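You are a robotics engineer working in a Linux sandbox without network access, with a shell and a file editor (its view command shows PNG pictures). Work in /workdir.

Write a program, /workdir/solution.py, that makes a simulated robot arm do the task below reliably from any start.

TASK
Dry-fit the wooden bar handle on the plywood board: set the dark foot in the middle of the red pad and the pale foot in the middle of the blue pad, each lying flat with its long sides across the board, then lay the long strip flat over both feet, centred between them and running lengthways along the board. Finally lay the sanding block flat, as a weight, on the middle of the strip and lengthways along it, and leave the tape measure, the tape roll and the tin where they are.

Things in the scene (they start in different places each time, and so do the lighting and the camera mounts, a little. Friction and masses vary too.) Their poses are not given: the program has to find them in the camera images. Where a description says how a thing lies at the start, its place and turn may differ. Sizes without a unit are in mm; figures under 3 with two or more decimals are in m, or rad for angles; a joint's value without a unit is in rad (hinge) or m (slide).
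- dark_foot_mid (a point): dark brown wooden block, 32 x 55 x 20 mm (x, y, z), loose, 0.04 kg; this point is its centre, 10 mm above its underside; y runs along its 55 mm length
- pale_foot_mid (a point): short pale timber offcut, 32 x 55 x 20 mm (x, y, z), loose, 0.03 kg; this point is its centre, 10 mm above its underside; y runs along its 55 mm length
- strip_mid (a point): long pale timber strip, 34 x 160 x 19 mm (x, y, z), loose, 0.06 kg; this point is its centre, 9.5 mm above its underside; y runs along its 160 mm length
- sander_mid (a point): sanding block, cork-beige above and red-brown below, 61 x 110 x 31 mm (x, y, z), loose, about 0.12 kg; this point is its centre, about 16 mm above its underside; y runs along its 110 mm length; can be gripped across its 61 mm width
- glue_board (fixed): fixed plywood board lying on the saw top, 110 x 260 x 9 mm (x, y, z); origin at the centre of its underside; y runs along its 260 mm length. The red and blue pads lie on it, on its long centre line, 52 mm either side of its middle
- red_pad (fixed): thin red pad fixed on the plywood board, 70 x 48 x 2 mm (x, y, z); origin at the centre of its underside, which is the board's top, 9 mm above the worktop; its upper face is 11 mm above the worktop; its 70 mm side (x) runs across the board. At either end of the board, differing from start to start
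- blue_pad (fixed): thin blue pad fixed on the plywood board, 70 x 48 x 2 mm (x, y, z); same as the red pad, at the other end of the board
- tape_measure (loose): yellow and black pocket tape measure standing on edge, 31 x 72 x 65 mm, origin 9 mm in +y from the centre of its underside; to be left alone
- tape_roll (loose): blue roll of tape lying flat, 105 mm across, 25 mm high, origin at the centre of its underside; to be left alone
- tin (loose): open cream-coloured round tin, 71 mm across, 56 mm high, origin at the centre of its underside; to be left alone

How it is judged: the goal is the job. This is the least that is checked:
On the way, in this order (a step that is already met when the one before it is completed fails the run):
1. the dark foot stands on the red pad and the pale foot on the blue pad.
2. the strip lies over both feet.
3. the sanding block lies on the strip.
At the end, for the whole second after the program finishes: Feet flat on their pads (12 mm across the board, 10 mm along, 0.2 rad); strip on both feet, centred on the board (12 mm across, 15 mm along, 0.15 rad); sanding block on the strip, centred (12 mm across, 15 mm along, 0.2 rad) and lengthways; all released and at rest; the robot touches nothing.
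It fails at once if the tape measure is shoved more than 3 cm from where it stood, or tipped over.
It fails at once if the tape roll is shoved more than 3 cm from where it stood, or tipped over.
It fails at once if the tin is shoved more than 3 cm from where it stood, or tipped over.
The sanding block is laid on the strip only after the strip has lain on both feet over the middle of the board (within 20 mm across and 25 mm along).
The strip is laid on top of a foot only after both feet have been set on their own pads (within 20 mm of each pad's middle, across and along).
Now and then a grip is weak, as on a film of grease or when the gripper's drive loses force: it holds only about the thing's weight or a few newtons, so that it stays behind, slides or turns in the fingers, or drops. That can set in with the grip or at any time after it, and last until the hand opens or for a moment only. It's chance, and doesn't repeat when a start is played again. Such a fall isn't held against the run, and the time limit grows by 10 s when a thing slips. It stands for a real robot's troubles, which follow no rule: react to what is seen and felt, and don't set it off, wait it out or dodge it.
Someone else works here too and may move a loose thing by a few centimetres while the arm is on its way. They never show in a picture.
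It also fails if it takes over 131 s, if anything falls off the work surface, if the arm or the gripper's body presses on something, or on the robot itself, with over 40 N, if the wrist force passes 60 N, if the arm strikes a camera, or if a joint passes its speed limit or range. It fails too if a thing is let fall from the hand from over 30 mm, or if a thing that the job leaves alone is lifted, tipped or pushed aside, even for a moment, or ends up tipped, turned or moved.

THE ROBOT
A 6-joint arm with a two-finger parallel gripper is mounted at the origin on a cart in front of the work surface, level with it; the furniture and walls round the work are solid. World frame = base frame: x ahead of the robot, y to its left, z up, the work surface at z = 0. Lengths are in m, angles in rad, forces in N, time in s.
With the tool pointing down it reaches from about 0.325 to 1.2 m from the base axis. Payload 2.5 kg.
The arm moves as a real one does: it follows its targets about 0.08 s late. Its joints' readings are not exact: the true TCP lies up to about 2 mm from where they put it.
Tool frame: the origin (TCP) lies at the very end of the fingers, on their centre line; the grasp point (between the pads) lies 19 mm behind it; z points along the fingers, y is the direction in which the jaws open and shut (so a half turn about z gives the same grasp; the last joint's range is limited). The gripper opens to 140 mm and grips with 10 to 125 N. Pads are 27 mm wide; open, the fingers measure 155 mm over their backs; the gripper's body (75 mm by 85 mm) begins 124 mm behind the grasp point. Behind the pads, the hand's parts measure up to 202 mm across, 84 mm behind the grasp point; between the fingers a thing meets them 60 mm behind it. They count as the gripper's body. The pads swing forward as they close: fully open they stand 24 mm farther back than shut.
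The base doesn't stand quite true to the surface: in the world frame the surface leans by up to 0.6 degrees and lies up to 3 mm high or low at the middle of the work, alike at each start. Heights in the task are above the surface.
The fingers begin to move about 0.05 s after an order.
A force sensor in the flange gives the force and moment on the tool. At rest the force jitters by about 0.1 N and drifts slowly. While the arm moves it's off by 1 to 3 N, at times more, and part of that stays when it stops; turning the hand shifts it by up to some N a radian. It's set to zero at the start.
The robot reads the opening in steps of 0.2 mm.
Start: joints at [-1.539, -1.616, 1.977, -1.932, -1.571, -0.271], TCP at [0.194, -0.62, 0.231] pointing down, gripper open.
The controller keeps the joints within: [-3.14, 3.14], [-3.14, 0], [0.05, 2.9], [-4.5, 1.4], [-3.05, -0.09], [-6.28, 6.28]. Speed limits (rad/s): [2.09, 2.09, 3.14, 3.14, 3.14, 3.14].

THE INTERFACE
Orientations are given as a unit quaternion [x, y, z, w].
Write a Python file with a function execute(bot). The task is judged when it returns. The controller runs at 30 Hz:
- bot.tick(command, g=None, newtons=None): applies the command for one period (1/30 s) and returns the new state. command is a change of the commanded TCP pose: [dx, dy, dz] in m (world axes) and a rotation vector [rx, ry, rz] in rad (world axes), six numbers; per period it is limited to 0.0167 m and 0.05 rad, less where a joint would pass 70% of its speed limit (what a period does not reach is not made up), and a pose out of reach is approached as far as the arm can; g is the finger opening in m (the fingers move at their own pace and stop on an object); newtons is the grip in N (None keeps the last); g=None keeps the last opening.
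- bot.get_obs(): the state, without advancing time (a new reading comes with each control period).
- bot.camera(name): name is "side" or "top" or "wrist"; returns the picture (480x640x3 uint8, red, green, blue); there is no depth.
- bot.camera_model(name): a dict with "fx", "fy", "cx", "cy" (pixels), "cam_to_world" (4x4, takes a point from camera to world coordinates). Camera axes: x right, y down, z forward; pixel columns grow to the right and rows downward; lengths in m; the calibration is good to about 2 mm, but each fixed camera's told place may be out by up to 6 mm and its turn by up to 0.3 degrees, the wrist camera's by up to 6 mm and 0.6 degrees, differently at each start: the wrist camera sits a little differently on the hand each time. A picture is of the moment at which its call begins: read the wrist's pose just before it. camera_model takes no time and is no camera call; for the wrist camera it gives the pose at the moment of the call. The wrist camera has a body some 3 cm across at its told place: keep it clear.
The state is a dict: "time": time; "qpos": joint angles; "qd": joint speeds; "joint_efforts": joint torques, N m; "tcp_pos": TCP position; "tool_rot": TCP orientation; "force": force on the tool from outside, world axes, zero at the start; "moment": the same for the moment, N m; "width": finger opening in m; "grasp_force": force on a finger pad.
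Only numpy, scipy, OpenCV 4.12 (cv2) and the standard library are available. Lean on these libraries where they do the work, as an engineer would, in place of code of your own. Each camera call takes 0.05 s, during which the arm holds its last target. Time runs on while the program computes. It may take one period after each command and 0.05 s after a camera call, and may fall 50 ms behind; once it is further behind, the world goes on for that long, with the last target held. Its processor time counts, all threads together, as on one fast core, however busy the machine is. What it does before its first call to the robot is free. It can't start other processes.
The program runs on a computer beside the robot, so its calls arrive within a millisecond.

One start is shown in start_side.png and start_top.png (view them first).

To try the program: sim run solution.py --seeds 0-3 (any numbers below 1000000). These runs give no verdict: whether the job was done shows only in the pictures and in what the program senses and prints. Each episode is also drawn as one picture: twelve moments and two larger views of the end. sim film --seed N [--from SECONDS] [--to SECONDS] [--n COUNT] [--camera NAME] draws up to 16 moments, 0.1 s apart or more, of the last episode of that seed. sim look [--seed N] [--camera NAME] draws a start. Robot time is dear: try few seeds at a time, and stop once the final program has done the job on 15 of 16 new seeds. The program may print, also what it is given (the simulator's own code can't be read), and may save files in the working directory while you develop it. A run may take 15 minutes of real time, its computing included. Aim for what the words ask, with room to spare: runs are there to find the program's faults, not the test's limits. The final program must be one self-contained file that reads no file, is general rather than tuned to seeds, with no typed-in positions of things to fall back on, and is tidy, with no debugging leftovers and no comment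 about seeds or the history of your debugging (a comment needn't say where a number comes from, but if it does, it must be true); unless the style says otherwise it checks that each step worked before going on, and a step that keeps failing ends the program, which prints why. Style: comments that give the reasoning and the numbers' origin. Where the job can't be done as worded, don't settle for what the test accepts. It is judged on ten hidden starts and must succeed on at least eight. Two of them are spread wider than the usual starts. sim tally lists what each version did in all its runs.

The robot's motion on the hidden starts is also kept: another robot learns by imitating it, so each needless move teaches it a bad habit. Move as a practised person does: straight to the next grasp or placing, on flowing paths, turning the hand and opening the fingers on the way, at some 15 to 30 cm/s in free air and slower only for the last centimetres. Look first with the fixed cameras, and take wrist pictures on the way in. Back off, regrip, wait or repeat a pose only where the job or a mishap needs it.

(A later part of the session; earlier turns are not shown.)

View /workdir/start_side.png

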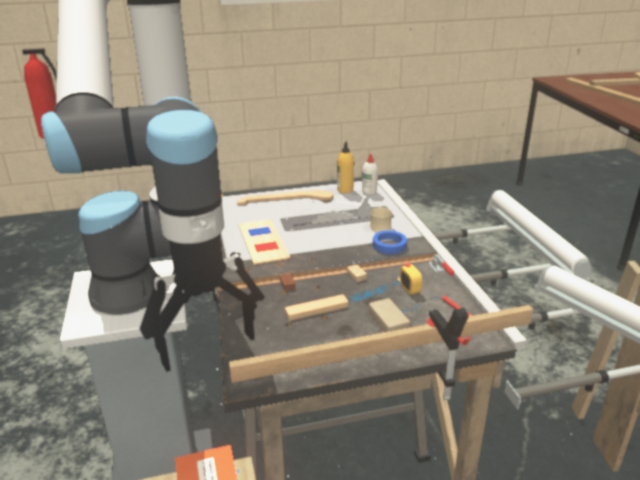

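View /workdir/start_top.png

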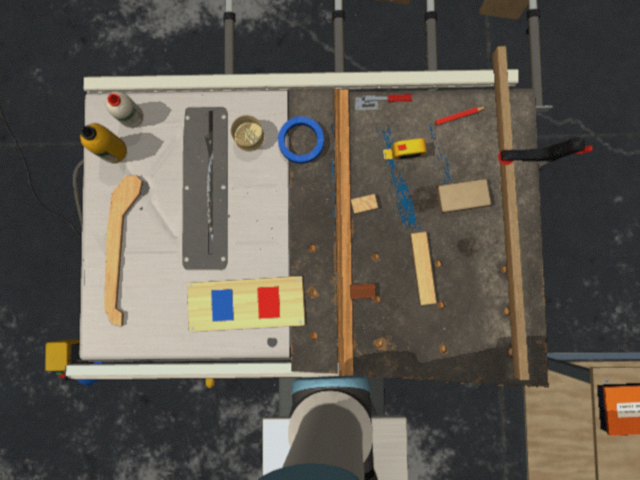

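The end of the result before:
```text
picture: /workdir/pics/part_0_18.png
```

View /workdir/pics/part_0_18.png

```bash
cd /workdir; sed -n 1,400p solution.py
```

```bash
cd /workdir; sed -n '400,700p' solution.py
```

```bash
cd /workdir; sed -n '700,$p' solution.py
```

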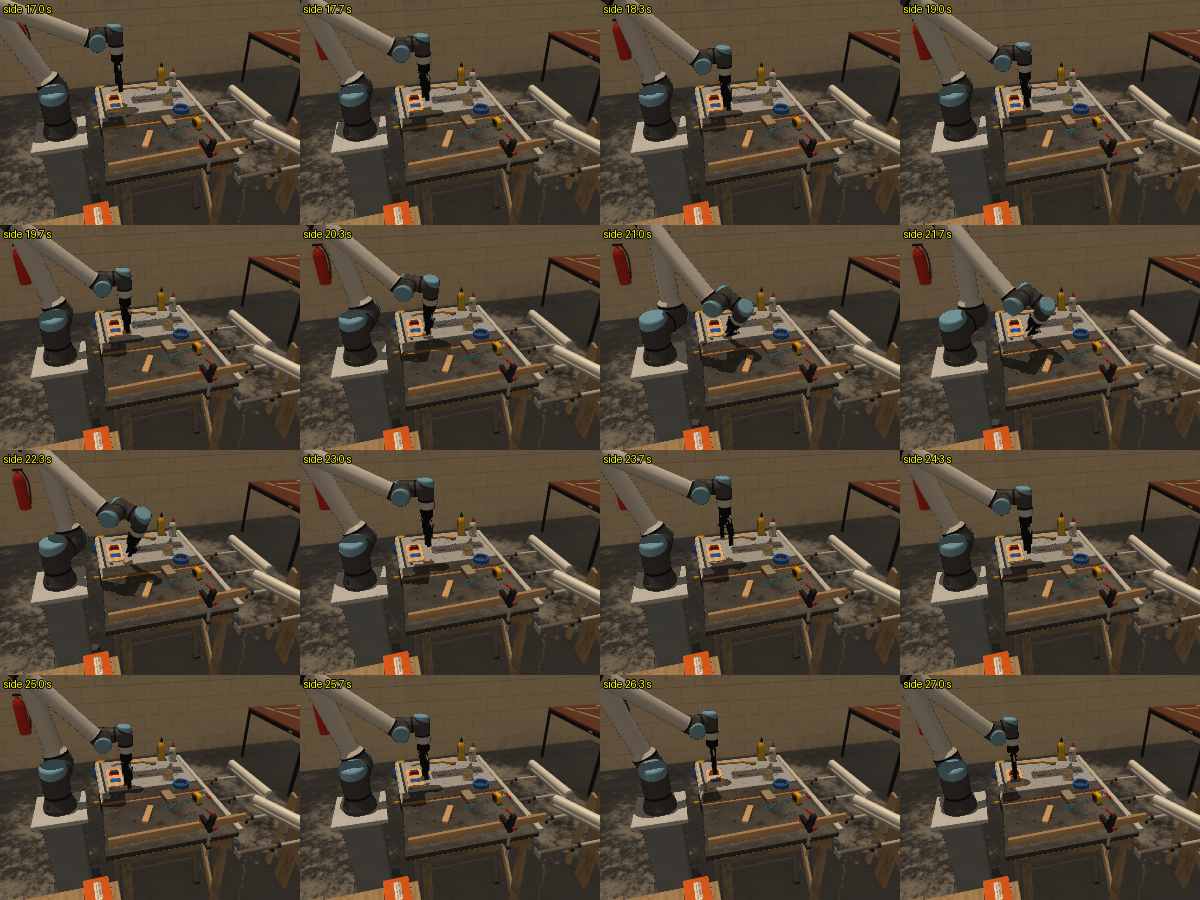

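```text
"""Dry-fit the bar handle: both feet on their pads, the strip over them, the sander on top.

Everything to be found has a known shape, so one method serves both cameras: the picture is
redrawn as a plan at the height of the thing's top, and its outline is laid where it best
meets the edges. The top camera maps the table; the wrist camera corrects the map on the way
in to each grasp and placing, and checks each part as the hand leaves it. The next move is
always chosen from the map, so a part that is dropped or knocked is simply dealt with again.

A flat pose is (x, y, yaw), with yaw along the thing's length; a hand pose is (x, y, z, yaw),
with yaw along the tool's x axis. Heights are above the work surface. Units: m, rad, N, s.
"""
from dataclasses import dataclass, replace

import cv2
import numpy as np
from scipy.ndimage import map_coordinates
from scipy.optimize import least_squares, linprog
from scipy.spatial.transform import Rotation

cv2.setNumThreads(1)        # processor time counts for all threads together

# ---- The cell ---------------------------------------------------------------------------------
RATE = 30
# The surface's height in the robot's frame, a + b x + c y. It is alike at each start; this
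# plane fits seven fingertip touches to within 0.4 mm.
SURFACE = np.array([-0.00233, 0.00278, -0.00185])
TABLE = np.array([[0.25, -0.44], [0.90, 0.56]])     # corners of the area that is searched
NEAREST = 0.35              # paths keep this far from the base axis; the reach begins at 0.325

# ---- The job: sizes as (width, length, height), from the task ---------------------------------
FOOT, STRIP, SANDER = (0.032, 0.055, 0.020), (0.034, 0.160, 0.019), (0.061, 0.110, 0.031)
BOARD, PAD = (0.110, 0.260, 0.009), (0.048, 0.070, 0.002)
PAD_OFFSET = 0.052
PAD_TOP = BOARD[2] + PAD[2]
TAPE_MEASURE, TAPE_ROLL, TIN = (0.031, 0.072, 0.065), (0.105, 0.105, 0.025), (0.071, 0.071, 0.056)
FENCE = (0.020, 0.600, 0.042)       # not in the task: width and height judged from pictures
# A part counts as placed within about half of the tightest tolerances (10 mm, 0.15 rad).
PLACED_WITHIN, PLACED_TURN = 0.006, 0.08

# Colours as ranges of log(red/green) and log(green/blue), less the picture's median. Such
# ratios barely change in shadow. The ranges enclose, with room, what both cameras showed.
PALE_WOOD = ((-0.15, 0.30), (0.04, 0.60))
DARK_WOOD = ((0.17, 0.75), (0.04, 0.62))
ANY_WOOD = ((-0.15, 0.75), (0.04, 0.62))
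CORK = ((-0.12, 0.20), (0.03, 0.40))
SANDPAPER = ((0.25, 1.10), (-0.20, 0.35))
RED = ((0.55, 3.0), (-0.35, 0.35))
BLUE = ((-3.0, -0.15), (-3.0, -0.30))
YELLOW = ((-0.10, 0.70), (0.60, 3.0))

# Outline scores: a thing in full view gives 1.0 to 1.4, one with a side hidden about 0.7.
CLEAR, LIKELY = 0.85, 0.55
NUDGE = 0.056               # how far a part may have been moved and still be followed
# Changes of log colour per pixel below which edges fade out: usually, and to ignore wood grain.
FAINT, GRAIN = 0.03, 0.08

# ---- The hand ---------------------------------------------------------------------------------
FINGER_WIDTH, FINGER_THICKNESS = 0.027, 0.0075      # 155 mm over the backs at 140 mm open
FULL_OPENING, OPEN_SETBACK = 0.140, 0.024
# Contact is stiff (75 N/mm when touching the table), so a light grip is the safety valve: a
# part that meets its seat early slides in the fingers well short of the wrist's 60 N.
GRIP = 12.0
TOUCH = 6.0                 # twice the 3 N that the force sensor may be off in motion
TIP_HEIGHT = 0.006          # fingertips above a part's underside; the TCP is good to 2 mm
MARGIN = 0.013              # usual room between each finger and the part

# ---- Motion -----------------------------------------------------------------------------------
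SPEED, RISE_SPEED, SINK_SPEED, CREEP_SPEED = 0.29, 0.20, 0.15, 0.015
TURN_SPEED = 1.2            # with the base's own turning, under 70% of the last joint's limit
CRUISE = 0.095              # a load then clears the tallest thing, the tape measure, by 25 mm
FLOOR = 0.078               # the hand stays above this until it is over its goal
# Pictures wait until the hand is this near its goal: at full speed, blur shifts a fit by 4 mm.
SLOWED = 0.010
LOOKOUT = 0.14              # height from which the wrist camera searches for a fallen part
ATTEMPTS = 5                # moves allowed per part
TIME_LIMIT = 131.0


class Failure(Exception):
    """The job cannot be finished."""


class Lost(Exception):
    """A part is not where the map has it; `near` is the best place to look for it."""

    def __init__(self, part, near, why):
        super().__init__(f"{part.name}: {why}")
        self.part, self.near = part, np.array(near[:2])


# ==== Geometry =================================================================================

def half_turn(angle):
    """The smallest angle that is the same up to half turns, which change no box or grasp."""
    return (angle + np.pi / 2) % np.pi - np.pi / 2


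def surface(xy):
    return SURFACE[0] + SURFACE[1:] @ xy[:2]


def axes(yaw):
    """Rows: the directions along and across a thing."""
    return np.array([[np.cos(yaw), np.sin(yaw)], [-np.sin(yaw), np.cos(yaw)]])


def grid(*ranges):
    return np.stack(np.meshgrid(*ranges, indexing="ij"), -1).reshape(-1, len(ranges))


def spread(reach, step):
    """Values from -reach to reach, zero among them, at most `step` apart."""
    return np.linspace(-reach, reach, 2 * int(np.ceil(reach / step)) + 1)


def box_outline(size, count):
    """Points on a box's four sides and their outward normals, each (side, point, 2)."""
    half = np.array([size[1], size[0]]) / 2
    normals = np.repeat([[[0, 1]], [[0, -1]], [[1, 0]], [[-1, 0]]], count, 1)
    along = 0.9 * ((2 * np.arange(count) + 1) / count - 1)[:, None]     # spare the corners
    return (normals + along * np.abs(normals[..., ::-1])) * half, normals


@dataclass(eq=False)
class Thing:
    """An entry in the map: a box or an upright cylinder, the middle of its underside at `base`."""
    name: str
    size: tuple
    colour: tuple
    round: bool = False
    pose: np.ndarray = None
    base: float = 0.0
    slope: tuple = (0.0, 0.0)       # of its underside, along x and y, if it leans on something
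    mapped: np.ndarray = None       # its pose in the top camera's first picture
    seen_close: bool = False        # by the wrist camera
    doubtful: bool = False          # something has fallen near it since it was last seen

    @property
    def top(self):
        return self.base + self.size[2]

    def outline(self, count):
        if not self.round:
            return box_outline(self.size, count)
        angle = np.linspace(0, 2 * np.pi, 4 * count, endpoint=False).reshape(4, count)
        normals = np.stack([np.cos(angle), np.sin(angle)], -1)
        return normals * self.size[0] / 2, normals

    def rims(self, yaw, count):
        """The outline in space: lower and upper points (x, y from the middle; z) and normals."""
        points, normals = (a.reshape(-1, 2) @ axes(yaw) for a in self.outline(count))
        up = np.array([-self.slope[0], -self.slope[1], 1]) / np.sqrt(1 + np.dot(self.slope, self.slope))
        # The points turned by the least rotation that takes the vertical to `up`.
        dip = points @ up[:2]
        middle = np.column_stack([points - np.outer(dip / (1 + up[2]), up[:2]), self.base + self.size[2] / 2 - dip])
        half = up * self.size[2] / 2
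        return np.float32(middle - half), np.float32(middle + half), np.float32(normals)

    def footprint(self, step=0.008):
        local = grid(spread(self.size[1] / 2, step), spread(self.size[0] / 2, step))
        return self.pose[:2] + local @ axes(self.pose[2])

    def distance(self, points):
        """From points to the outline; negative inside."""
        local = (points - self.pose[:2]) @ axes(self.pose[2]).T
        if self.round:
            return np.linalg.norm(local, axis=-1) - self.size[0] / 2
        over = np.abs(local) - np.array([self.size[1], self.size[0]]) / 2
        return np.linalg.norm(np.maximum(over, 0), axis=-1) + np.minimum(over.max(-1), 0)

    def gap(self, other):
        return self.distance(other.footprint()).min()


class Board(Thing):
    """The board with its two pads; its yaw points from the blue pad to the red one."""

    def outline(self, count):
        pad, normals = box_outline((PAD[1], PAD[0]), count)
        points = [pad + [PAD_OFFSET, 0], pad - [PAD_OFFSET, 0], box_outline(BOARD, count)[0]]
        return np.concatenate(points), np.tile(normals, (3, 1, 1))


class Bar(Thing):
    """A box that is matched by its long sides alone."""

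    def outline(self, count):
        return tuple(a[:2] for a in box_outline(self.size, count))


@dataclass(eq=False)
class Part(Thing):
    """A loose part and its place in the stack, relative to the board."""
    seat: tuple = (0.0, 0.0)        # distance along the board, and turn
    seat_base: float = 0.0

    def __post_init__(self):
        self.flat_size = self.size


@dataclass
class Grasp:
    pose: np.ndarray                # of the hand
    opening: float
    width: float                    # of the part between the fingers
    shift: float                    # of the hand from the part's middle, along the part
    turn: float                     # 0: jaws on the long sides; pi/2: on the ends


# ==== Vision ===================================================================================

def log_colour(image):
    """Channels: log brightness, log(red/green), log(green/blue). The 10 tames dark noise."""
    mix = np.float32([[1 / 3, 1 / 3, 1 / 3], [1, -1, 0], [0, 1, -1]])
    return cv2.transform(cv2.log(image.astype(np.float32) + 10), mix)


def within(colours, ranges):
    low, high = np.transpose(ranges)
    return ((colours[..., 1:] > low) & (colours[..., 1:] < high)).all(-1)


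class View:
    """A picture and where it was taken from."""

    def __init__(self, image, model, cam_to_world, pixel):
        self.image, self.pixel = image, pixel       # pixel: about what one covers on the table
        lens = np.array([[model["fx"], 0, model["cx"]], [0, model["fy"], model["cy"]], [0, 0, 1]])
        self.project = lens @ cam_to_world[:3, :3].T
        self.eye = cam_to_world[:3, 3] - [0, 0, surface(cam_to_world[:3, 3])]
        self.tint = np.median(log_colour(image[::8, ::8]), (0, 1)).astype(np.float32)

    def around(self, thing, reach, faint=FAINT):
        """The plan that shows a thing wherever it lies within `reach` of its place in the map."""
        half = reach + np.hypot(*thing.size[:2]) / 2 + 0.015
        return Plan(self, thing.pose[:2] - half, thing.pose[:2] + half, thing.top, faint)


class Plan:
    """The part of a view between two corners, redrawn to scale as if all lay at height z."""

    def __init__(self, view, low, high, z, faint=FAINT):
        self.eye, self.low, self.z, self.pixel = view.eye, low, z, view.pixel
        to_world = np.column_stack([[self.pixel, 0, 0], [0, self.pixel, 0], [*low, z] - self.eye])
        image = cv2.warpPerspective(
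            view.image, view.project @ to_world, tuple(int(n) for n in (high - low) / self.pixel),
            flags=cv2.INTER_LINEAR | cv2.WARP_INVERSE_MAP, borderMode=cv2.BORDER_REPLICATE)
        colour = log_colour(cv2.GaussianBlur(np.float32(image), (0, 0), 0.8))
        self.colour = cv2.blur(colour, (5, 5)) - view.tint
        self.white = np.log(245) - view.tint[0]     # above this, overexposure takes the hue away

        # Hue is weighted up because shadows make edges mostly in brightness. Each edge is scaled
        # by the contrast around it, so that faint and strong ones count nearly alike, and is
        # stored by twice its angle, so that its sign does not matter.
        colour *= np.float32([1, 2.5, 2])
        gx, gy = (cv2.Sobel(colour, -1, dx, 1 - dx, scale=1 / 8) for dx in (1, 0))
        xx, xy, yy = (cv2.transform(g, np.ones((1, 3))) for g in (gx * gx, gx * gy, gy * gy))
        power = xx + yy
        scale = 1 / np.sqrt(power * (cv2.GaussianBlur(power, (0, 0), 2) + faint ** 2) + 1e-12)
        self.edges = cv2.merge([(xx - yy) * scale, 2 * xy * scale])
        self.soft_edges = cv2.GaussianBlur(self.edges, (0, 0), 1.2)     # for the coarse search

    def pixels(self, x, y, z):
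        """The column and row at which points show in the plan."""
        zoom = np.float32((self.eye[2] - self.z) / self.pixel) / np.float32(np.float32(self.eye[2]) - z)
        return [(np.float32(a) - np.float32(eye)) * zoom + np.float32((eye - low) / self.pixel)
                for a, eye, low in zip((x, y), self.eye, self.low)]

    def ignore(self, things):
        """Fade the edges of known things, so that they are not taken for another's."""
        known = np.zeros(self.edges.shape[:2], np.uint8)
        for thing in things:
            for rim in thing.rims(thing.pose[2], 8)[isinstance(thing, Board):2]:
                line = np.column_stack(self.pixels(*(rim + [*thing.pose[:2], 0]).T))
                cv2.polylines(known, np.int32(line.round()).reshape(-1, 8, 2), False, 1, 4)
        self.edges[known > 0] *= 0.2
        self.soft_edges = cv2.GaussianBlur(self.edges, (0, 0), 1.2)

    def sample(self, field, x, y, z):
        """A field's values where the points (x, y, z) show in the plan; x and y are 2-D."""
        column, row = self.pixels(x, y, z)
        n = 30000           # remap takes no more than 32767 rows at once
        return np.concatenate([cv2.remap(field, column[i:i + n], row[i:i + n], cv2.INTER_LINEAR)
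                               for i in range(0, len(row), n)])

    def colour_at(self, points, z):
        return self.sample(self.colour, points[:, :1], points[:, 1:2], z)[:, 0]

    def has_colour(self, thing, points):
        if not thing.colour:
            return np.ones(len(points), bool)
        colours = self.colour_at(points, thing.top)
        burnt_out = (colours[:, 0] > self.white) & (thing.colour in (PALE_WOOD, CORK))
        return within(colours, thing.colour) | burnt_out

    def match(self, thing, places, yaw, field, count):
        """How well each side of the thing's outline meets edges, at one yaw and many places."""
        lower, upper, normals = thing.rims(yaw, count)
        (nx, ny), x, y = normals.T, np.float32(places[:, :1]), np.float32(places[:, 1:])

        def along(rim):
            edge = self.sample(field, x + rim[:, 0], y + rim[:, 1], rim[:, 2])
            match = edge[..., 0] * (nx * nx - ny * ny) + edge[..., 1] * (2 * nx * ny)
            return np.maximum(match, 0).reshape(len(places), -1, count).mean(2)

        # A side that faces the camera ends at its lower edge. If it is shaded, that edge may be
        # lost in the shadow beside it, but the upper one then shows all the better.
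        middles, outward = (a.reshape(-1, count, a.shape[1]).mean(1)[:, :2] for a in (upper, normals))
        facing = (self.eye[:2] - places) @ outward.T > (middles * outward).sum(1)
        top = along(upper)
        return np.where(facing, np.maximum(along(lower), 0.9 * top), top)

    def score(self, *args):
        # The root makes four fair sides beat two or three perfect ones.
        return np.sqrt(self.match(*args) + 0.01).mean(1) ** 2

    def refine(self, thing, pose):
        for step in (self.pixel, self.pixel / 3):
            places = pose[:2] + step * grid(range(-2, 3), range(-2, 3))
            yaws = pose[2] + np.arange(-2, 3) * step / max(thing.size[1] / 2, 0.04)
            scores = np.array([self.score(thing, places, yaw, self.edges, 10) for yaw in yaws])
            i, j = np.unravel_index(scores.argmax(), scores.shape)
            pose = np.append(places[j], yaws[i])
        return scores.max(), pose

    def candidates(self, thing, low, high, others=(), yaw=0.0, turn=np.pi / 2):
        """Likely (score, pose) pairs for a thing between two corners, within `turn` of `yaw`."""
        places = (low + high) / 2 + grid(*(spread(reach, 0.004) for reach in (high - low) / 2))
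        # Steps in yaw move the ends by about as much as the blurred edges forgive, 5 mm.
        yaws = yaw + spread(0 if thing.round else turn, min(0.17, 0.01 / thing.size[1]))
        places = places[self.has_colour(thing, places)]
        for other in others:
            places = places[other.distance(places) > 0.004]
        if not len(places):
            return
        if len(places) > 2000:
            # At any yaw the circle inside a box touches two opposite edges: a quick first sieve.
            circle = replace(thing, size=(thing.size[0], *thing.size[::2]), round=True)
            touch = self.match(circle, places, 0.0, self.soft_edges, 6).reshape(-1, 4).mean(1)
            places = places[np.argsort(-touch)[:2000]]
        scores = np.array([self.score(thing, places, a, self.soft_edges, 5) for a in yaws])
        for _ in range(4):      # a shadow's edge can win the coarse search: try several peaks
            i, j = np.unravel_index(scores.argmax(), scores.shape)
            if scores[i, j] <= 0:
                break
            score, pose = self.refine(thing, np.append(places[j], yaws[i]))
            inside = grid(*[[-0.3, 0, 0.3]] * 2) * thing.size[1::-1] @ axes(pose[2]) + pose[:2]
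            if self.has_colour(thing, inside).mean() > 0.6:
                yield score, pose
            scores[np.ix_(np.abs(half_turn(yaws - yaws[i])) < 0.3,
                          np.linalg.norm(places - places[j], axis=1) < 0.007)] = 0

    def find(self, *args, **kwargs):
        return max(self.candidates(*args, **kwargs), key=lambda c: c[0], default=(0.0, None))

    def track(self, thing, reach, turn, others=()):
        """Look for a thing close to where the map has it."""
        middle = thing.pose[:2]
        return self.find(thing, middle - reach, middle + reach, others, thing.pose[2], turn)

    def find_tape_measure(self):
        """Its rounded case and belt clip make no box, so take the yellow patch most its size."""
        yellow = np.uint8(within(self.colour, YELLOW))
        best_misfit, best = 0.04, None
        for contour in cv2.findContours(yellow, cv2.RETR_EXTERNAL, cv2.CHAIN_APPROX_SIMPLE)[0]:
            middle, sides, degrees = cv2.minAreaRect(contour)
            # Most of what shows of it lies about 50 mm up.
            zoom = (self.eye[2] - 0.05) / (self.eye[2] - self.z)
            width, length = np.sort(sides) * self.pixel * zoom
            misfit = abs(width - TAPE_MEASURE[0]) + abs(length - TAPE_MEASURE[1] - 0.01)
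            if misfit < best_misfit:
                xy = self.eye[:2] + zoom * (self.low + np.multiply(middle, self.pixel) - self.eye[:2])
                yaw = np.radians(degrees) + (sides[0] < sides[1]) * np.pi / 2
                size = tuple(np.maximum((width, length, 0), TAPE_MEASURE))
                best_misfit, best = misfit, Thing("tape measure", size, None, pose=np.append(xy, yaw))
        return best


def tool_frame(state):
    frame = np.eye(4)
    frame[:3, :3] = Rotation.from_quat(state["tool_rot"]).as_matrix()
    frame[:3, 3] = state["tcp_pos"]
    return frame


def wrist_mount(bot):
    """The wrist camera's pose in the tool frame, corrected by where it sees the open fingers.

    The told pose may be 6 mm out, half of the room beside a finger. The fingertips are black,
    of known size, and about as far from the camera as a part is when it is grasped.
    """
    model = bot.camera_model("wrist")
    told = np.linalg.inv(tool_frame(bot.get_obs())) @ np.array(model["cam_to_world"])
    light = cv2.GaussianBlur(np.float32(bot.camera("wrist").max(2)), (0, 0), 0.7)

    def mount(change):      # a shift, and a turn about the tool's axis
        result = told.copy()
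        result[:3, 3] += change[:3]
        result[:3, :3] = Rotation.from_rotvec([0, 0, change[3]]).as_matrix() @ told[:3, :3]
        return result
```

```text
        return result

    def pixels(points, change):
        pose = mount(change)
        seen = (points - pose[:3, 3]) @ pose[:3, :3]
        return seen[:, :2] / seen[:, 2:] * [model["fx"], model["fy"]] + [model["cx"], model["cy"]]

    def brightness(at):
        return map_coordinates(light, [at[..., 1], at[..., 0]], order=1)

    # Two edges of each fingertip: the end of its inner face, and the end of the side that is
    # towards the camera. Their outward normals in the picture are sideways and up.
    x, y, z = FINGER_WIDTH / 2, FULL_OPENING / 2, -OPEN_SETBACK
    steps = np.linspace(0.25, 0.75, 6)
    points = np.array([point for side in (-1, 1) for s in steps for point in (
        (x - s * FINGER_WIDTH, side * y, z), (x, side * (y + s * FINGER_THICKNESS), z))])
    normals = np.array([n for side in (-1, 1) for _ in steps for n in ((-side, 0), (0, -1))])

    shifts = grid(spread(0.009, 0.001), spread(0.009, 0.001), spread(0.006, 0.003))
    at = pixels((points - shifts[:, None]).reshape(-1, 3), np.zeros(4)).reshape(len(shifts), -1, 2)
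    contrast = np.log((brightness(at + 2 * normals) + 10) / (brightness(at - 2 * normals) + 10))
    contrast = contrast.clip(-0.8, 0.8).mean(1)
    if contrast.max() < 0.2:
        print("The fingertips do not stand out; using the wrist camera's pose as told.")
        return told

    at, across = at[contrast.argmax()], np.arange(-4, 4.1, 0.25)
    profile = brightness(at[:, None] + across[:, None] * normals[:, None])
    slope = profile[:, 4:] - profile[:, :-4]
    slope = np.maximum(slope - 0.5 * slope.max(1, keepdims=True), 1e-9)
    edges = at + normals * (slope @ across[2:-2] / slope.sum(1))[:, None]

    def misfit(change):     # in half pixels, with a mild pull towards the told pose
        return np.append(((pixels(points, change) - edges) * normals).sum(1) / 0.5,
                         change / [0.004, 0.004, 0.004, 0.006])

    first = np.append(shifts[contrast.argmax()], 0)
    fit = least_squares(misfit, first, loss="soft_l1", x_scale=0.005).x
    return mount(fit - [0.0007, 0, 0.003, 0])       # the fit's bias: its mean over 24 mountings


# ==== Motion ===================================================================================

def stroke(distance, speed, ease_in, ease_out):
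    """Each period's share of a move that eases in, runs at `speed` and eases out."""
    easing = (ease_in + ease_out) / 2
    duration = abs(distance) / speed + easing
    if duration < 2 * easing:       # too short to reach the speed: keep the acceleration
        shrink = max(np.sqrt(abs(distance) / speed / easing), 0.1 / easing)
        ease_in, ease_out, duration = ease_in * shrink, ease_out * shrink, 2 * easing * shrink
    count = int(np.ceil(duration * RATE))
    t = (np.arange(count) + 0.5) * duration / count
    pace = np.sin(np.pi / 2 * np.minimum(np.minimum(t / ease_in, (duration - t) / ease_out), 1))
    return pace ** 2 / (pace ** 2).sum()


class Arm:
    """Moves are queued as steps per period and add up, so that they flow into one another."""

    def __init__(self, bot):
        self.bot, self.state = bot, bot.get_obs()
        frame = tool_frame(self.state)
        self.pose = np.append(frame[:3, 3], np.arctan2(frame[1, 0], frame[0, 0]))   # commanded
        self.pose[2] -= surface(self.pose)
        self.queue = np.zeros((0, 4))
        self.opening = FULL_OPENING
        self.load = None            # the part in the fingers
        self.askew = False          # it may hang low: taken leaning, or the grip has weakened

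    @property
    def end(self):
        return self.pose + self.queue.sum(0)

    def heights(self):
        return self.pose[2] + np.append(0, self.queue[:, 2].cumsum())

    def way_left(self):
        """For now and each period ahead, how far sideways a fingertip still has to go."""
        left = np.vstack([self.queue[::-1].cumsum(0)[::-1], np.zeros(4)])
        return np.hypot(left[:, 0], left[:, 1]) + 0.06 * np.abs(left[:, 3])

    def add(self, steps, delay=0):
        delay = max(int(delay), 0)
        missing = max(delay + len(steps) - len(self.queue), 0)
        self.queue = np.vstack([self.queue, np.zeros((missing, 4))])
        self.queue[delay:delay + len(steps)] += steps

    def tick(self, lean=0.0):
        """One period of the queue; `lean` adds a turn about the tool's x axis."""
        step = self.queue[0] if len(self.queue) else np.zeros(4)
        self.queue, self.pose = self.queue[1:], self.pose + step
        shift = step[:3] + [0, 0, SURFACE[1:] @ step[:2]]
        turn = [*(lean * axes(self.pose[3])[0]), step[3]]
        self.state = self.bot.tick([*shift, *turn], self.opening, GRIP)
        # Running 0.08 s late at full speed puts the arm 3 cm behind, never twice that.
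        if np.linalg.norm(self.state["tcp_pos"] - self.pose[:3]) > 0.06:
            raise Failure("the arm is not following its targets")
        if self.load:
            self.askew |= self.state["grasp_force"] < 0.7 * GRIP
            # The fingers keep squeezing, so they shut when the part is gone. Only that counts
            # as lost: opening on a part that has merely shifted would drop it.
            if self.state["width"] < 0.010:
                part, self.load = self.load, None
                raise Lost(part, self.state["tcp_pos"], "slipped out of the fingers")

    def run(self, until=lambda: False):
        while len(self.queue) and not until():
            self.tick()

    def hold(self, seconds):
        for _ in range(round(seconds * RATE)):
            self.tick()

    def brake(self, which=(0, 1, 2, 3), periods=4):
        """Drop the queued motion along some axes, easing out of the present speed."""
        speed = np.zeros(4)
        if len(self.queue):
            speed[list(which)] = self.queue[0, which]
            self.queue[:, which] = 0
        self.queue = self.queue[:1 + np.flatnonzero(self.queue.any(1)).max(initial=-1)]
        self.add(np.outer(np.linspace(1, 0, periods + 2)[1:-1], speed))

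    def rise(self, height):
        climb = height - self.end[2]
        if climb > 0.001:
            self.add(np.outer(stroke(climb, RISE_SPEED, 0.22, 0.35), [0, 0, climb, 0]))

    def nearest_yaw(self, yaw):
        return self.end[3] + half_turn(yaw - self.end[3])

    def reachable_yaw(self, xy, yaw):
        """The nearest equivalent yaw that leaves the last joint (+-6.28) room for corrections."""
        yaw = self.nearest_yaw(yaw)
        base_turn = np.arctan2(xy[1], xy[0]) - np.arctan2(self.pose[1], self.pose[0])
        joint = self.state["qpos"][5] + base_turn - (yaw - self.pose[3])
        return yaw + np.sign(joint) * np.pi * (abs(joint) > 5.3)

    def head_for(self, goal, clear, floor):
        """Queue the way to a hand pose, merged with whatever is under way.

        The hand sets off sideways as it rises past `clear`, and is over the goal by the time
        it sinks past `floor`.
        """
        start = self.end
        move = (goal - start) * [1, 1, 0, 1]
        length = np.hypot(*move[:2])
        shares = stroke(max(length, abs(move[3]) * SPEED / TURN_SPEED), SPEED, 0.4, 0.45)
        steps = np.outer(shares, move)
        done = np.append(0, shares.cumsum())
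        line = start[:2] + np.outer(done, move[:2])
        radius = np.linalg.norm(line, axis=1)
        inside = min(NEAREST, radius[0], radius[-1]) - radius.min()
        if inside > 0:                                  # bow the path away from the base
            outward = line[radius.argmin()] / radius.min()
            steps[:, :2] += np.outer(np.diff(np.sin(np.pi * done)), outward * inside)
        # In its first three periods a stroke covers under a millimetre.
        self.add(steps, np.argmax(self.heights() >= min(clear, self.heights().max())) - 3)

        arrival = np.flatnonzero(self.way_left() > 0.003).max(initial=-1) + 1
        if self.queue[:, 2].min() < 0:                  # sinking already: carry on if there is time
            if arrival == 0 or self.heights()[arrival] >= floor:
                if abs(goal[2] - self.end[2]) < 0.001:
                    return
            self.brake([2])
            self.rise(floor if arrival else 0)
        drop = self.end[2] - goal[2]
        shares = stroke(drop, SINK_SPEED, 0.25, 0.45)
        above_floor = np.count_nonzero(self.end[2] - drop * shares.cumsum() >= floor)
        risen = np.flatnonzero(self.queue[:, 2] > 0).max(initial=0) - 3
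        self.add(np.outer(shares, [0, 0, -drop, 0]), max(arrival - above_floor, risen))

    def lean(self, angle, shift):
        """Turn about the tool's x axis while the fingertips move by `shift` (x, y, z)."""
        shares = stroke(angle, 0.8, 0.3, 0.3)
        self.add(np.outer(shares, [*shift, 0]))
        for share in shares:
            self.tick(share * angle)

    def finish_softly(self):
        """Run the queue out unless something pushes up on the hand; say whether it did."""
        free = self.state["force"][2]
        while len(self.queue):
            self.tick()
            if self.state["force"][2] - free > TOUCH:
                # The target runs ahead of the arm; taking it back takes the pressure off.
                ahead = self.state["tcp_pos"][2] - surface(self.pose) - self.pose[2]
                self.queue = np.array([[0, 0, max(ahead, 0), 0]])
                self.tick()
                return True
            free += 0.2 * (self.state["force"][2] - free)       # follow the sensor's drift
        return False

    def open(self, opening):
        self.load, self.opening = None, opening
        for _ in range(RATE):
            self.tick()
            if self.state["width"] > opening - 0.006:
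                return

    def close(self):
        """Shut the fingers until they stop; say whether they have built up their force."""
        self.opening = 0.0
        widths = []
        for _ in range(RATE):
            self.tick()
            widths.append(self.state["width"])
            stopped = len(widths) > 4 and widths[-3] - widths[-1] < 0.0005
            if stopped and self.state["grasp_force"] > 0.6 * GRIP:
                return True
            if len(widths) > 8 and widths[-7] - widths[-1] < 0.0005:
                break
        return False


# ==== The job ==================================================================================

class Job:
    def __init__(self, bot):
        self.bot, self.arm = bot, Arm(bot)
        self.board = Board("board", (*BOARD[:2], PAD_TOP), None)
        across = np.pi / 2
        self.parts = [      # in the order of stacking
            Part("dark foot", FOOT, DARK_WOOD, seat=(PAD_OFFSET, across), seat_base=PAD_TOP),
            Part("pale foot", FOOT, PALE_WOOD, seat=(-PAD_OFFSET, across), seat_base=PAD_TOP),
            Part("strip", STRIP, PALE_WOOD, seat_base=PAD_TOP + FOOT[2]),
            Part("sanding block", SANDER, CORK, seat_base=PAD_TOP + FOOT[2] + STRIP[2])]
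        self.bystanders = []
        self.moves = dict.fromkeys(self.parts, 0)
        self.start = self.arm.pose
        self.mount = wrist_mount(bot)

    # ---- The map ------------------------------------------------------------------------------

    def others(self, part):
        things = [self.board, *self.parts, *self.bystanders]
        return [t for t in things if t.name != part.name and t.pose is not None]

    def rivals(self, part):
        """Things that a search could mistake for the part: those standing as high as it does."""
        return [t for t in self.others(part) if t.top > part.base + 0.012]

    def seat(self, part):
        along, turn = part.seat
        x, y = self.board.pose[:2] + along * axes(self.board.pose[2])[0]
        return replace(part, pose=np.array([x, y, self.board.pose[2] + turn]), base=part.seat_base,
                       size=part.flat_size, slope=(0.0, 0.0))

    def is_placed(self, part):
        seat = self.seat(part)
        return (np.abs(axes(seat.pose[2]) @ (part.pose - seat.pose)[:2]).max() < PLACED_WITHIN
                and abs(half_turn(part.pose[2] - seat.pose[2])) < PLACED_TURN
                and abs(part.base - seat.base) < 0.004 and part.size == part.flat_size)

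    def at_rest(self, part, supports):
        """The part as it would lie, perhaps leaning, if let down on these things."""
        points = part.footprint(0.005)
        ground = np.zeros(len(points))
        for thing in supports:
            ground = np.maximum(ground, thing.top * (thing.distance(points) < -0.002))
        # Of the planes that clear the ground everywhere, the lowest under its middle.
        terms = np.column_stack([np.ones(len(points)), points - part.pose[:2]])
        base, *slope = linprog([1, 0, 0], -terms, -ground, bounds=(None, None)).x
        return replace(part, base=base, slope=tuple(slope))

    def height_around(self, part):
        """The height at which fingertips clear the part and whatever stands near it."""
        near = [t.top for t in self.others(part) if t.gap(part) < 0.05]
        return max([part.top, *near]) + 0.010

    # ---- Looking ------------------------------------------------------------------------------

    def top_view(self):
        model = self.bot.camera_model("top")
        return View(self.bot.camera("top"), model, np.array(model["cam_to_world"]), 0.002)

    def wrist_view(self):
        model, pose = self.bot.camera_model("wrist"), tool_frame(self.bot.get_obs()) @ self.mount
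        return View(self.bot.camera("wrist"), model, pose, 0.0013)

    def map_table(self):
        plan = Plan(self.top_view(), TABLE[0] - 0.08, TABLE[1] + 0.08, FOOT[2])

        def locate(thing, others=()):
            score, thing.pose = plan.find(thing, *TABLE, others)
            if score < LIKELY:
                raise Failure(f"the {thing.name} is not in view")
            return thing

        red, blue = (locate(Thing(name, PAD, colour, base=BOARD[2])).pose[:2]
                     for name, colour in (("red pad", RED), ("blue pad", BLUE)))
        if abs(np.linalg.norm(red - blue) - 2 * PAD_OFFSET) > 0.012:
            raise Failure("the red and blue patches in view are not the board's pads")
        self.board.pose = np.append((red + blue) / 2, np.arctan2(*(red - blue)[::-1]))

        self.bystanders = [t for t in [plan.find_tape_measure()] if t]
        # The fence is sought where it crosses the middle of the table, in its right-hand 15 cm.
        right = np.array([TABLE[:, 0].mean(), TABLE[0, 1]]) + [[0, 0], [0, 0.15]]
        for thing, corners in ((Thing("tape roll", TAPE_ROLL, None, round=True), TABLE),
                               (Thing("tin", TIN, PALE_WOOD, round=True), TABLE),
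                               (Bar("fence", FENCE, PALE_WOOD), right)):
            score, thing.pose = plan.find(thing, *corners, self.others(thing), turn=0.1)
```

```text
            score, thing.pose = plan.find(thing, *corners, self.others(thing), turn=0.1)
            if score > LIKELY:
                self.bystanders.append(thing)

        # The long parts first: the end of the strip would pass for three sides of a foot.
        dark, pale, strip, sander = self.parts
        for part in (strip, sander):
            locate(part, self.others(part))
        # The feet are told apart by comparing them, as shadow can bring their hues close.
        feet = [locate(Thing("first foot", FOOT, ANY_WOOD), self.others(dark))]
        feet.append(locate(Thing("second foot", FOOT, ANY_WOOD), self.others(dark) + feet))
        feet.sort(key=lambda f: plan.colour_at(f.footprint(), f.top).mean(0) @ [0.25, -1, 0])
        dark.pose, pale.pose = feet[0].pose, feet[1].pose
        for thing in (self.board, *self.parts, *self.bystanders):
            thing.mapped = thing.pose

    def note(self, thing, pose):
        """Enter a wrist sighting in the map."""
        thing.pose, thing.seen_close, thing.doubtful = pose, True, False
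        # The top camera may be 13 mm out (6 mm, and 0.3 degrees at 1.35 m), much alike over the
        # table. A smaller difference than that also corrects all that only it has seen.
        shift = (pose - thing.mapped) * [1, 1, 0]
        if np.linalg.norm(shift) < 0.013:
            for other in self.others(thing):
                if not other.seen_close:
                    other.pose = other.mapped + shift

    def spot(self, view, part, needed=LIKELY):
        """Update a part that lies within a few centimetres of its place in the map, if seen."""
        plan = view.around(part, NUDGE)
        score, pose = plan.track(part, 0.003, 0.03)
        if score < 1.05:
            plan.ignore([self.board])
            far_score, far_pose = plan.track(part, NUDGE, 0.5, self.rivals(part))
            if far_score > 1.1 * score:
                score, pose = far_score, far_pose
        if score < CLEAR and part.size == STRIP and self.is_placed(part):
            # Against the board the strip's ends can all but vanish, while its long sides show
            # well where they cross the pads. They give all but its place along its length.
            sides = Bar(part.name, STRIP, part.colour, pose=part.pose, base=part.base)
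            sides_score, sides_pose = view.around(sides, 0.02, GRAIN).track(sides, 0.02, 0.2)
            if sides_score > LIKELY:
                along = axes(part.pose[2])[0]
                sides_pose[:2] -= along * (along @ (sides_pose - part.pose)[:2])
                score, pose = sides_score, sides_pose
        if score > needed:
            self.note(part, pose)
        return score > needed

    def spot_board(self, view):
        score, pose = view.around(self.board, 0.016).track(self.board, 0.016, 0.04)
        if score > 0.8 * LIKELY:        # the hand always hides some of its edges
            self.note(self.board, pose)

    def seek(self, view, part, low, high, needed):
        """Look for a part that may have fallen: at any yaw, on any side and on anything."""
        plan = Plan(view, low - 0.1, high + 0.1, part.flat_size[2])
        width, length, height = part.flat_size
        colour = CORK if part.flat_size == SANDER else part.colour
        ways = [(part.flat_size, colour), ((height, length, width), colour)]
        if part.flat_size == FOOT:      # only a foot is stubby enough to land on its end
            ways.append(((height, width, length), colour))
        if part.flat_size == SANDER:    # upside down it lies just as flat and weighs the same
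            ways.insert(1, (SANDER, SANDPAPER))
        supports = [t for t in self.others(part) if t not in self.bystanders]
        plan.ignore(supports)
        middle, reach = (low + high) / 2, np.linalg.norm(high - low) / 2
        levels = {0.0} | {round(t.top, 2) for t in supports if t.distance(middle) < reach}
        best_score, best = needed, None
        for size, colour in ways:
            for level in levels:
                guess = replace(part, size=size, colour=colour, base=level, slope=(0.0, 0.0))
                for score, pose in plan.candidates(guess, low, high, self.rivals(guess)):
                    if score < 0.8 * LIKELY:
                        continue
                    # Its height decides where it is along the line of sight, and where it is
                    # decides what it rests on, so each is put right in turn.
                    lying = replace(guess, pose=pose)
                    for _ in range(2):
                        seen_top, lying = lying.top, self.at_rest(lying, supports)
                        zoom = (view.eye[2] - lying.top) / (view.eye[2] - seen_top)
                        lying.pose = np.append(view.eye[:2] + zoom * (lying.pose - view.eye)[:2], pose[2])
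                    score, lying.pose = plan.track(lying, 0.008, 0.06)
                    score *= 1.0 if size == part.flat_size else 0.75    # most falls end flat
                    if score > best_score:
                        best_score, best = score, lying
            if best_score > 1.0:
                break
        if best:
            part.size, part.colour, part.base, part.slope = best.size, best.colour, best.base, best.slope
            part.pose, part.doubtful = best.pose, False
        return best is not None

    # ---- Moving a part ------------------------------------------------------------------------

    def plan_grasp(self, part):
        """The most central and roomy grasp that keeps the fingers off the neighbours."""
        width, length, _ = part.size
        near = [t for t in self.others(part) if t.gap(part) < 0.06]
        # A part on its side is taken by its top, which leaves room to lean it over.
        tips = part.base + TIP_HEIGHT if part.size == part.flat_size else part.top - 0.012
        options = [(0.0, width, shift) for shift in spread(max(length / 2 - 0.035, 0.006), 0.01)]
        if length < FULL_OPENING - 2 * MARGIN and part.size == part.flat_size:
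            options.append((np.pi / 2, length, 0.0))
        best_cost, best = np.inf, None
        for turn, span, shift in options:
            middle = part.pose[:2] + shift * axes(part.pose[2])[0]
            for margin in (MARGIN, 0.009, 0.005):
                # What the two fingers cover between open and shut.
                lane = span / 2 + np.linspace(0.003, margin + FINGER_THICKNESS, 4)
                swept = middle + grid(spread(FINGER_WIDTH / 2, 0.007),
                                      np.append(lane, -lane)) @ axes(part.pose[2] + turn)
                z, crowding = tips, 0.0
                for thing in near:
                    # The fingers widen upwards, so tall things need more room.
                    room = thing.distance(swept).min() - 0.25 * max(thing.top - tips - 0.03, 0)
                    if room < 0.004 and thing.top + 0.004 < part.top - 0.004:
                        z = max(z, thing.top + 0.004)   # low enough to stop the tips above it
                    else:
                        crowding = max(crowding, 0.006 - room)
                cost = (5 * crowding + 2 * (z - tips) + (MARGIN - margin) + 0.25 * abs(shift)
                        + 0.015 * bool(turn))
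                if cost < best_cost:
                    pose = np.array([*middle, z, self.arm.nearest_yaw(part.pose[2] + turn)])
                    best_cost, best = cost, Grasp(pose, span + 2 * margin, span, shift, turn)
        return best

    def set_off(self, goal, floor=FLOOR):
        """Queue an arc from where the hand is, over everything, to a hand pose."""
        arm = self.arm
        clear = self.height_around(arm.load or Thing("hand", (0.12, 0.04, 0), None, pose=arm.pose[[0, 1, 3]]))
        if np.hypot(*(goal - arm.pose)[:2]) < 0.04:     # a small correction needs no high arc
            floor = max(clear, goal[2] + 0.015)
            arm.rise(floor + 0.02)
        else:
            arm.rise(max(CRUISE, clear + 0.01, floor + 0.01))
        arm.head_for(goal, clear, floor)
        return clear

    def reach(self, part):
        """Bring the open fingers down around a part, steering by wrist pictures on the way."""
        arm = self.arm
        grasp = self.plan_grasp(part)
        grasp.pose[3] = arm.reachable_yaw(grasp.pose[:2], grasp.pose[3])
        clear = self.set_off(grasp.pose, max(FLOOR, part.top + 0.04))
        arm.run(until=lambda: arm.pose[2] >= clear or arm.way_left()[0] < SLOWED)
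        arm.opening = grasp.opening
        arm.run(until=lambda: arm.way_left()[0] < SLOWED)
        for look in range(5):
            view, before = self.wrist_view(), part.pose
            if not self.spot(view, part):
                raise Lost(part, part.pose, "not seen on the way in")
            if look == 0:
                for other in self.parts:
                    if not other.seen_close and other.gap(part) < 0.04:
                        score, pose = view.around(other, 0.035).track(other, 0.035, 0.2, [part])
                        if score > CLEAR:
                            self.note(other, pose)
            grasp = self.plan_grasp(part)
            arm.opening = grasp.opening
            jump = np.hypot(*(part.pose - before)[:2])
            arm.head_for(grasp.pose, 0, self.height_around(part) if jump > 0.012 else part.top + 0.01)
            # Someone may move the part, so it must be seen in the same place twice, the second
            # time as late as still leaves room to stop above it.
            if look > 0 and jump < 0.004:
                break
            arm.run(until=lambda: arm.pose[2] < part.top + 0.035 and arm.way_left()[0] < 0.004)
        else:
            raise Lost(part, part.pose, "seen in a new place in every picture")
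        if arm.finish_softly():
            raise Lost(part, part.pose, "a finger met something on the way down")
        return grasp

    def pick(self, part):
        arm = self.arm
        grasp = self.reach(part)
        if not arm.close() and arm.state["width"] > grasp.width / 2:
            print(f"{part.name}: the grip feels weak; gripping again")
            arm.open(grasp.opening)
            arm.close()
        if abs(arm.state["width"] - grasp.width) > 0.005:
            width = arm.state["width"]
            arm.open(grasp.opening)
            raise Lost(part, part.pose, f"the fingers shut at {1000 * width:.0f} mm")
        arm.load, arm.askew = part, np.hypot(*part.slope) > 0.03
        return grasp

    def place(self, part, grasp, target):
        """Carry the part to where `target()` says, set it down by feel, and check it from above."""
        arm = self.arm
        grip_height = grasp.pose[2] - part.base
        offset = axes(arm.pose[3]) @ (part.pose[:2] - arm.pose[:2])     # of its middle, in the hand
        yaw = arm.reachable_yaw(target().pose[:2], target().pose[2] + grasp.turn)

        def hand_pose(above):
            goal = target()
            turned = yaw + half_turn(goal.pose[2] + grasp.turn - yaw)
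            x, y = goal.pose[:2] - offset @ axes(turned)
            return np.array([x, y, goal.base + grip_height + above, turned])

        floor = grip_height + self.height_around(target()) + 0.02 * arm.askew
        self.set_off(hand_pose(0.002), floor)
        arm.run(until=lambda: arm.way_left()[0] < SLOWED)
        if not self.board.seen_close:
            self.spot_board(self.wrist_view())
            arm.head_for(hand_pose(0.002), 0, floor - 0.015)

        # The arc ends 2 mm short and flows into a creep that stops at the touch. It goes at most
        # 2.5 mm too deep, so that the fingertips stay clear even if the part slides up in them.
        if arm.askew:
            arm.head_for(hand_pose(0.012), 0, floor - 0.015)
        depth = arm.end[2] - hand_pose(-0.0025)[2]
        arm.add(np.outer(stroke(depth, CREEP_SPEED, 0.05, 0.05), [0, 0, -depth, 0]), len(arm.queue) - 4)
        arm.finish_softly()

        part.pose, part.base, part.slope = target().pose, target().base, (0.0, 0.0)
        arm.open(grasp.width + 2 * MARGIN)
        arm.rise(max(CRUISE, part.top + 0.035))
        arm.run(until=lambda: arm.pose[2] > part.top + 0.008)
        view = self.wrist_view()
        if part.base == PAD_TOP:        # the closest, steadiest view of the pads that there is
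            self.spot_board(view)
        if not self.spot(view, part):
            raise Lost(part, part.pose, "not seen where it was set down")

    # ---- Mishaps ------------------------------------------------------------------------------

    def look_over(self, xy):
        """Hold the open hand high over a place, where it hides little, and take a picture."""
        arm = self.arm
        arm.rise(LOOKOUT)
        arm.head_for(np.array([*xy, LOOKOUT, arm.end[3]]), FLOOR, 0)
        arm.run(until=lambda: arm.pose[2] > FLOOR)
        arm.opening = 0.12
        arm.run()
        arm.hold(0.1)
        return self.wrist_view()

    def search_for(self, part, near):
        """Find a part again: from over the likely place, or else with the top camera."""
        view = self.look_over(near)
        if self.board.distance(near) < 0.05:
            self.spot_board(view)
        for other in self.parts[::-1]:      # first the neighbours, which it may be lying on
            if other is not part and other.doubtful:
                self.spot(view, other)
        # Wood grain alone can reach LIKELY, and somewhere on the whole table, clutter CLEAR.
        if any(self.seek(view, part, near - reach, near + reach, 0.7) for reach in (0.11, 0.2)):
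            return
        self.arm.rise(self.start[2])
        self.arm.head_for(np.append(self.start[:3], self.arm.reachable_yaw(self.start[:2], self.arm.end[3])), FLOOR, 0)     # where the arm hides none of the table
        self.arm.run()
        self.arm.hold(0.1)
        if not self.seek(self.top_view(), part, *TABLE, 0.95):
            raise Failure(f"the {part.name} is lost: no camera shows it")

    def recover(self, lost):
        arm, part = self.arm, lost.part
        arm.brake()
        arm.opening = max(arm.opening, part.size[0] + 2 * MARGIN)
        if np.linalg.norm(lost.near - part.pose[:2]) < 0.02:    # it has probably stayed put
            arm.rise(part.top + 0.045)
            arm.run()
            if self.spot(self.wrist_view(), part, CLEAR):
                return
        for other in self.parts:
            if other is not part and self.is_placed(other) and other.distance(lost.near) < 0.12:
                other.doubtful = True
        self.search_for(part, lost.near)

    def lay_flat(self, part):
        """Take a part that stands on its side or end to a free spot, lean it over and let go.

        Each part is past its balance at a lean of 32 degrees or less.
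        """
        arm, lean = self.arm, np.radians(43)
        grasp = self.pick(part)
        thick, _, tall = part.size
        sides = (1, -1)                 # leaning to the hand's left or right
        if part.flat_size == SANDER:    # its red face must go down
            plan = self.wrist_view().around(part, 0)
            edge = grid(spread(0.04, 0.01), [0.38 * thick])
            sides = [max(sides, key=lambda side: plan.colour_at(
                part.pose[:2] + side * edge @ axes(arm.pose[3]), part.top)[:, 1].mean())]

        def cost(choice):
            xy, yaw, side = choice
            way = side * axes(yaw)[1]
            # What the leaning hand and the falling part cover, and where the wrist then is.
            swept = Thing("hand", (0.17, max(part.size[1], 0.05), 0), None, pose=np.append(xy + 0.06 * way, yaw))
            room = min(t.gap(swept) for t in self.others(part))
            wrist = xy + 0.2 * way
            outside = np.maximum(np.abs(wrist - [0.6, 0.0]) - [0.2, 0.35], 0).sum()
            return (10 * (max(0.015 - room, 0) + outside)
                    + np.linalg.norm(xy - arm.pose[:2]) + 0.1 * abs(yaw - arm.pose[3]))

        spots = [p.mapped[:2] for p in self.parts] + [part.pose[:2]]
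        yaws = {arm.reachable_yaw(arm.pose[:2], arm.pose[3] + turn) for turn in spread(1.5, 0.4)}
        xy, yaw, side = min(((xy, yaw, side) for xy in spots for yaw in yaws for side in sides), key=cost)
        way = side * axes(yaw)[1]
        grip_height = grasp.pose[2] - part.base
        self.set_off(np.array([*xy, grip_height + 0.02, yaw]), grip_height + FLOOR)
        arm.run()
        # Leant over, its lower edge ends 3 mm above the table.
        low = grip_height * np.cos(lean) + thick / 2 * np.sin(lean) + 0.003
        arm.lean(-side * lean, [0, 0, low - arm.pose[2]])
        arm.load, arm.opening = None, thick + 0.005
        arm.hold(0.25)
        back = 0.04 * np.array([*(np.sin(lean) * way), np.cos(lean), 0])    # along the fingers
        arm.add(np.outer(stroke(0.04, 0.1, 0.2, 0.2), back))
        arm.run()
        arm.lean(side * lean, [0, 0, LOOKOUT - arm.pose[2]])
        self.search_for(part, xy + way * 0.01)

    def lying_on(self, thing):
        """The topmost part that lies over a thing, if any."""
        above = [p for p in self.parts if p.name != thing.name
                 and p.top > thing.top + 0.004 and p.base > thing.base + 0.002 and p.gap(thing) < -0.002]
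        return max(above, key=lambda p: p.top, default=None)

    # ---- The order of work --------------------------------------------------------------------

    def step(self):
        """Do the next thing that the stack needs; False when it needs nothing."""
        for part in self.parts:
            cover = self.lying_on(part)
            if part.doubtful and cover and self.is_placed(cover) and not cover.doubtful:
                part.doubtful = False       # what it carries has not moved
            if self.is_placed(part) and not part.doubtful:
                continue
            if part.doubtful and (not cover or cover.doubtful):
                self.search_for(cover or part, (cover or part).pose[:2])
                return True
            in_the_way = cover or next((p for p in self.parts[self.parts.index(part) + 1:]
                                        if p.gap(self.seat(part)) < 0.005 and p.top > part.seat_base), None)
            mover = (self.lying_on(in_the_way) or in_the_way) if in_the_way else part
            self.moves[mover] += 1
            if self.moves[mover] > ATTEMPTS:
                raise Failure(f"the {mover.name} is not in place after {ATTEMPTS} attempts")
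            if mover.size != mover.flat_size:
                self.lay_flat(mover)
            elif in_the_way:
                print(f"{mover.name}: parking it to get at the {part.name}")
                self.place(mover, self.pick(mover), lambda: replace(mover, pose=mover.mapped, base=0.0, slope=(0.0, 0.0)))
            else:
                self.place(part, self.pick(part), lambda: self.seat(part))
            return True
        return False

    def run(self):
        self.map_table()
        while self.arm.state["time"] < TIME_LIMIT:
            try:
                if not self.step():
                    self.arm.run()
                    return
            except Lost as lost:
                print(lost)
                self.recover(lost)
        raise Failure("out of time")


def execute(bot):
    try:
        Job(bot).run()
        print("Done: all four parts were seen in place.")
    except Failure as failure:
        print(f"Stopped: {failure}.")
```

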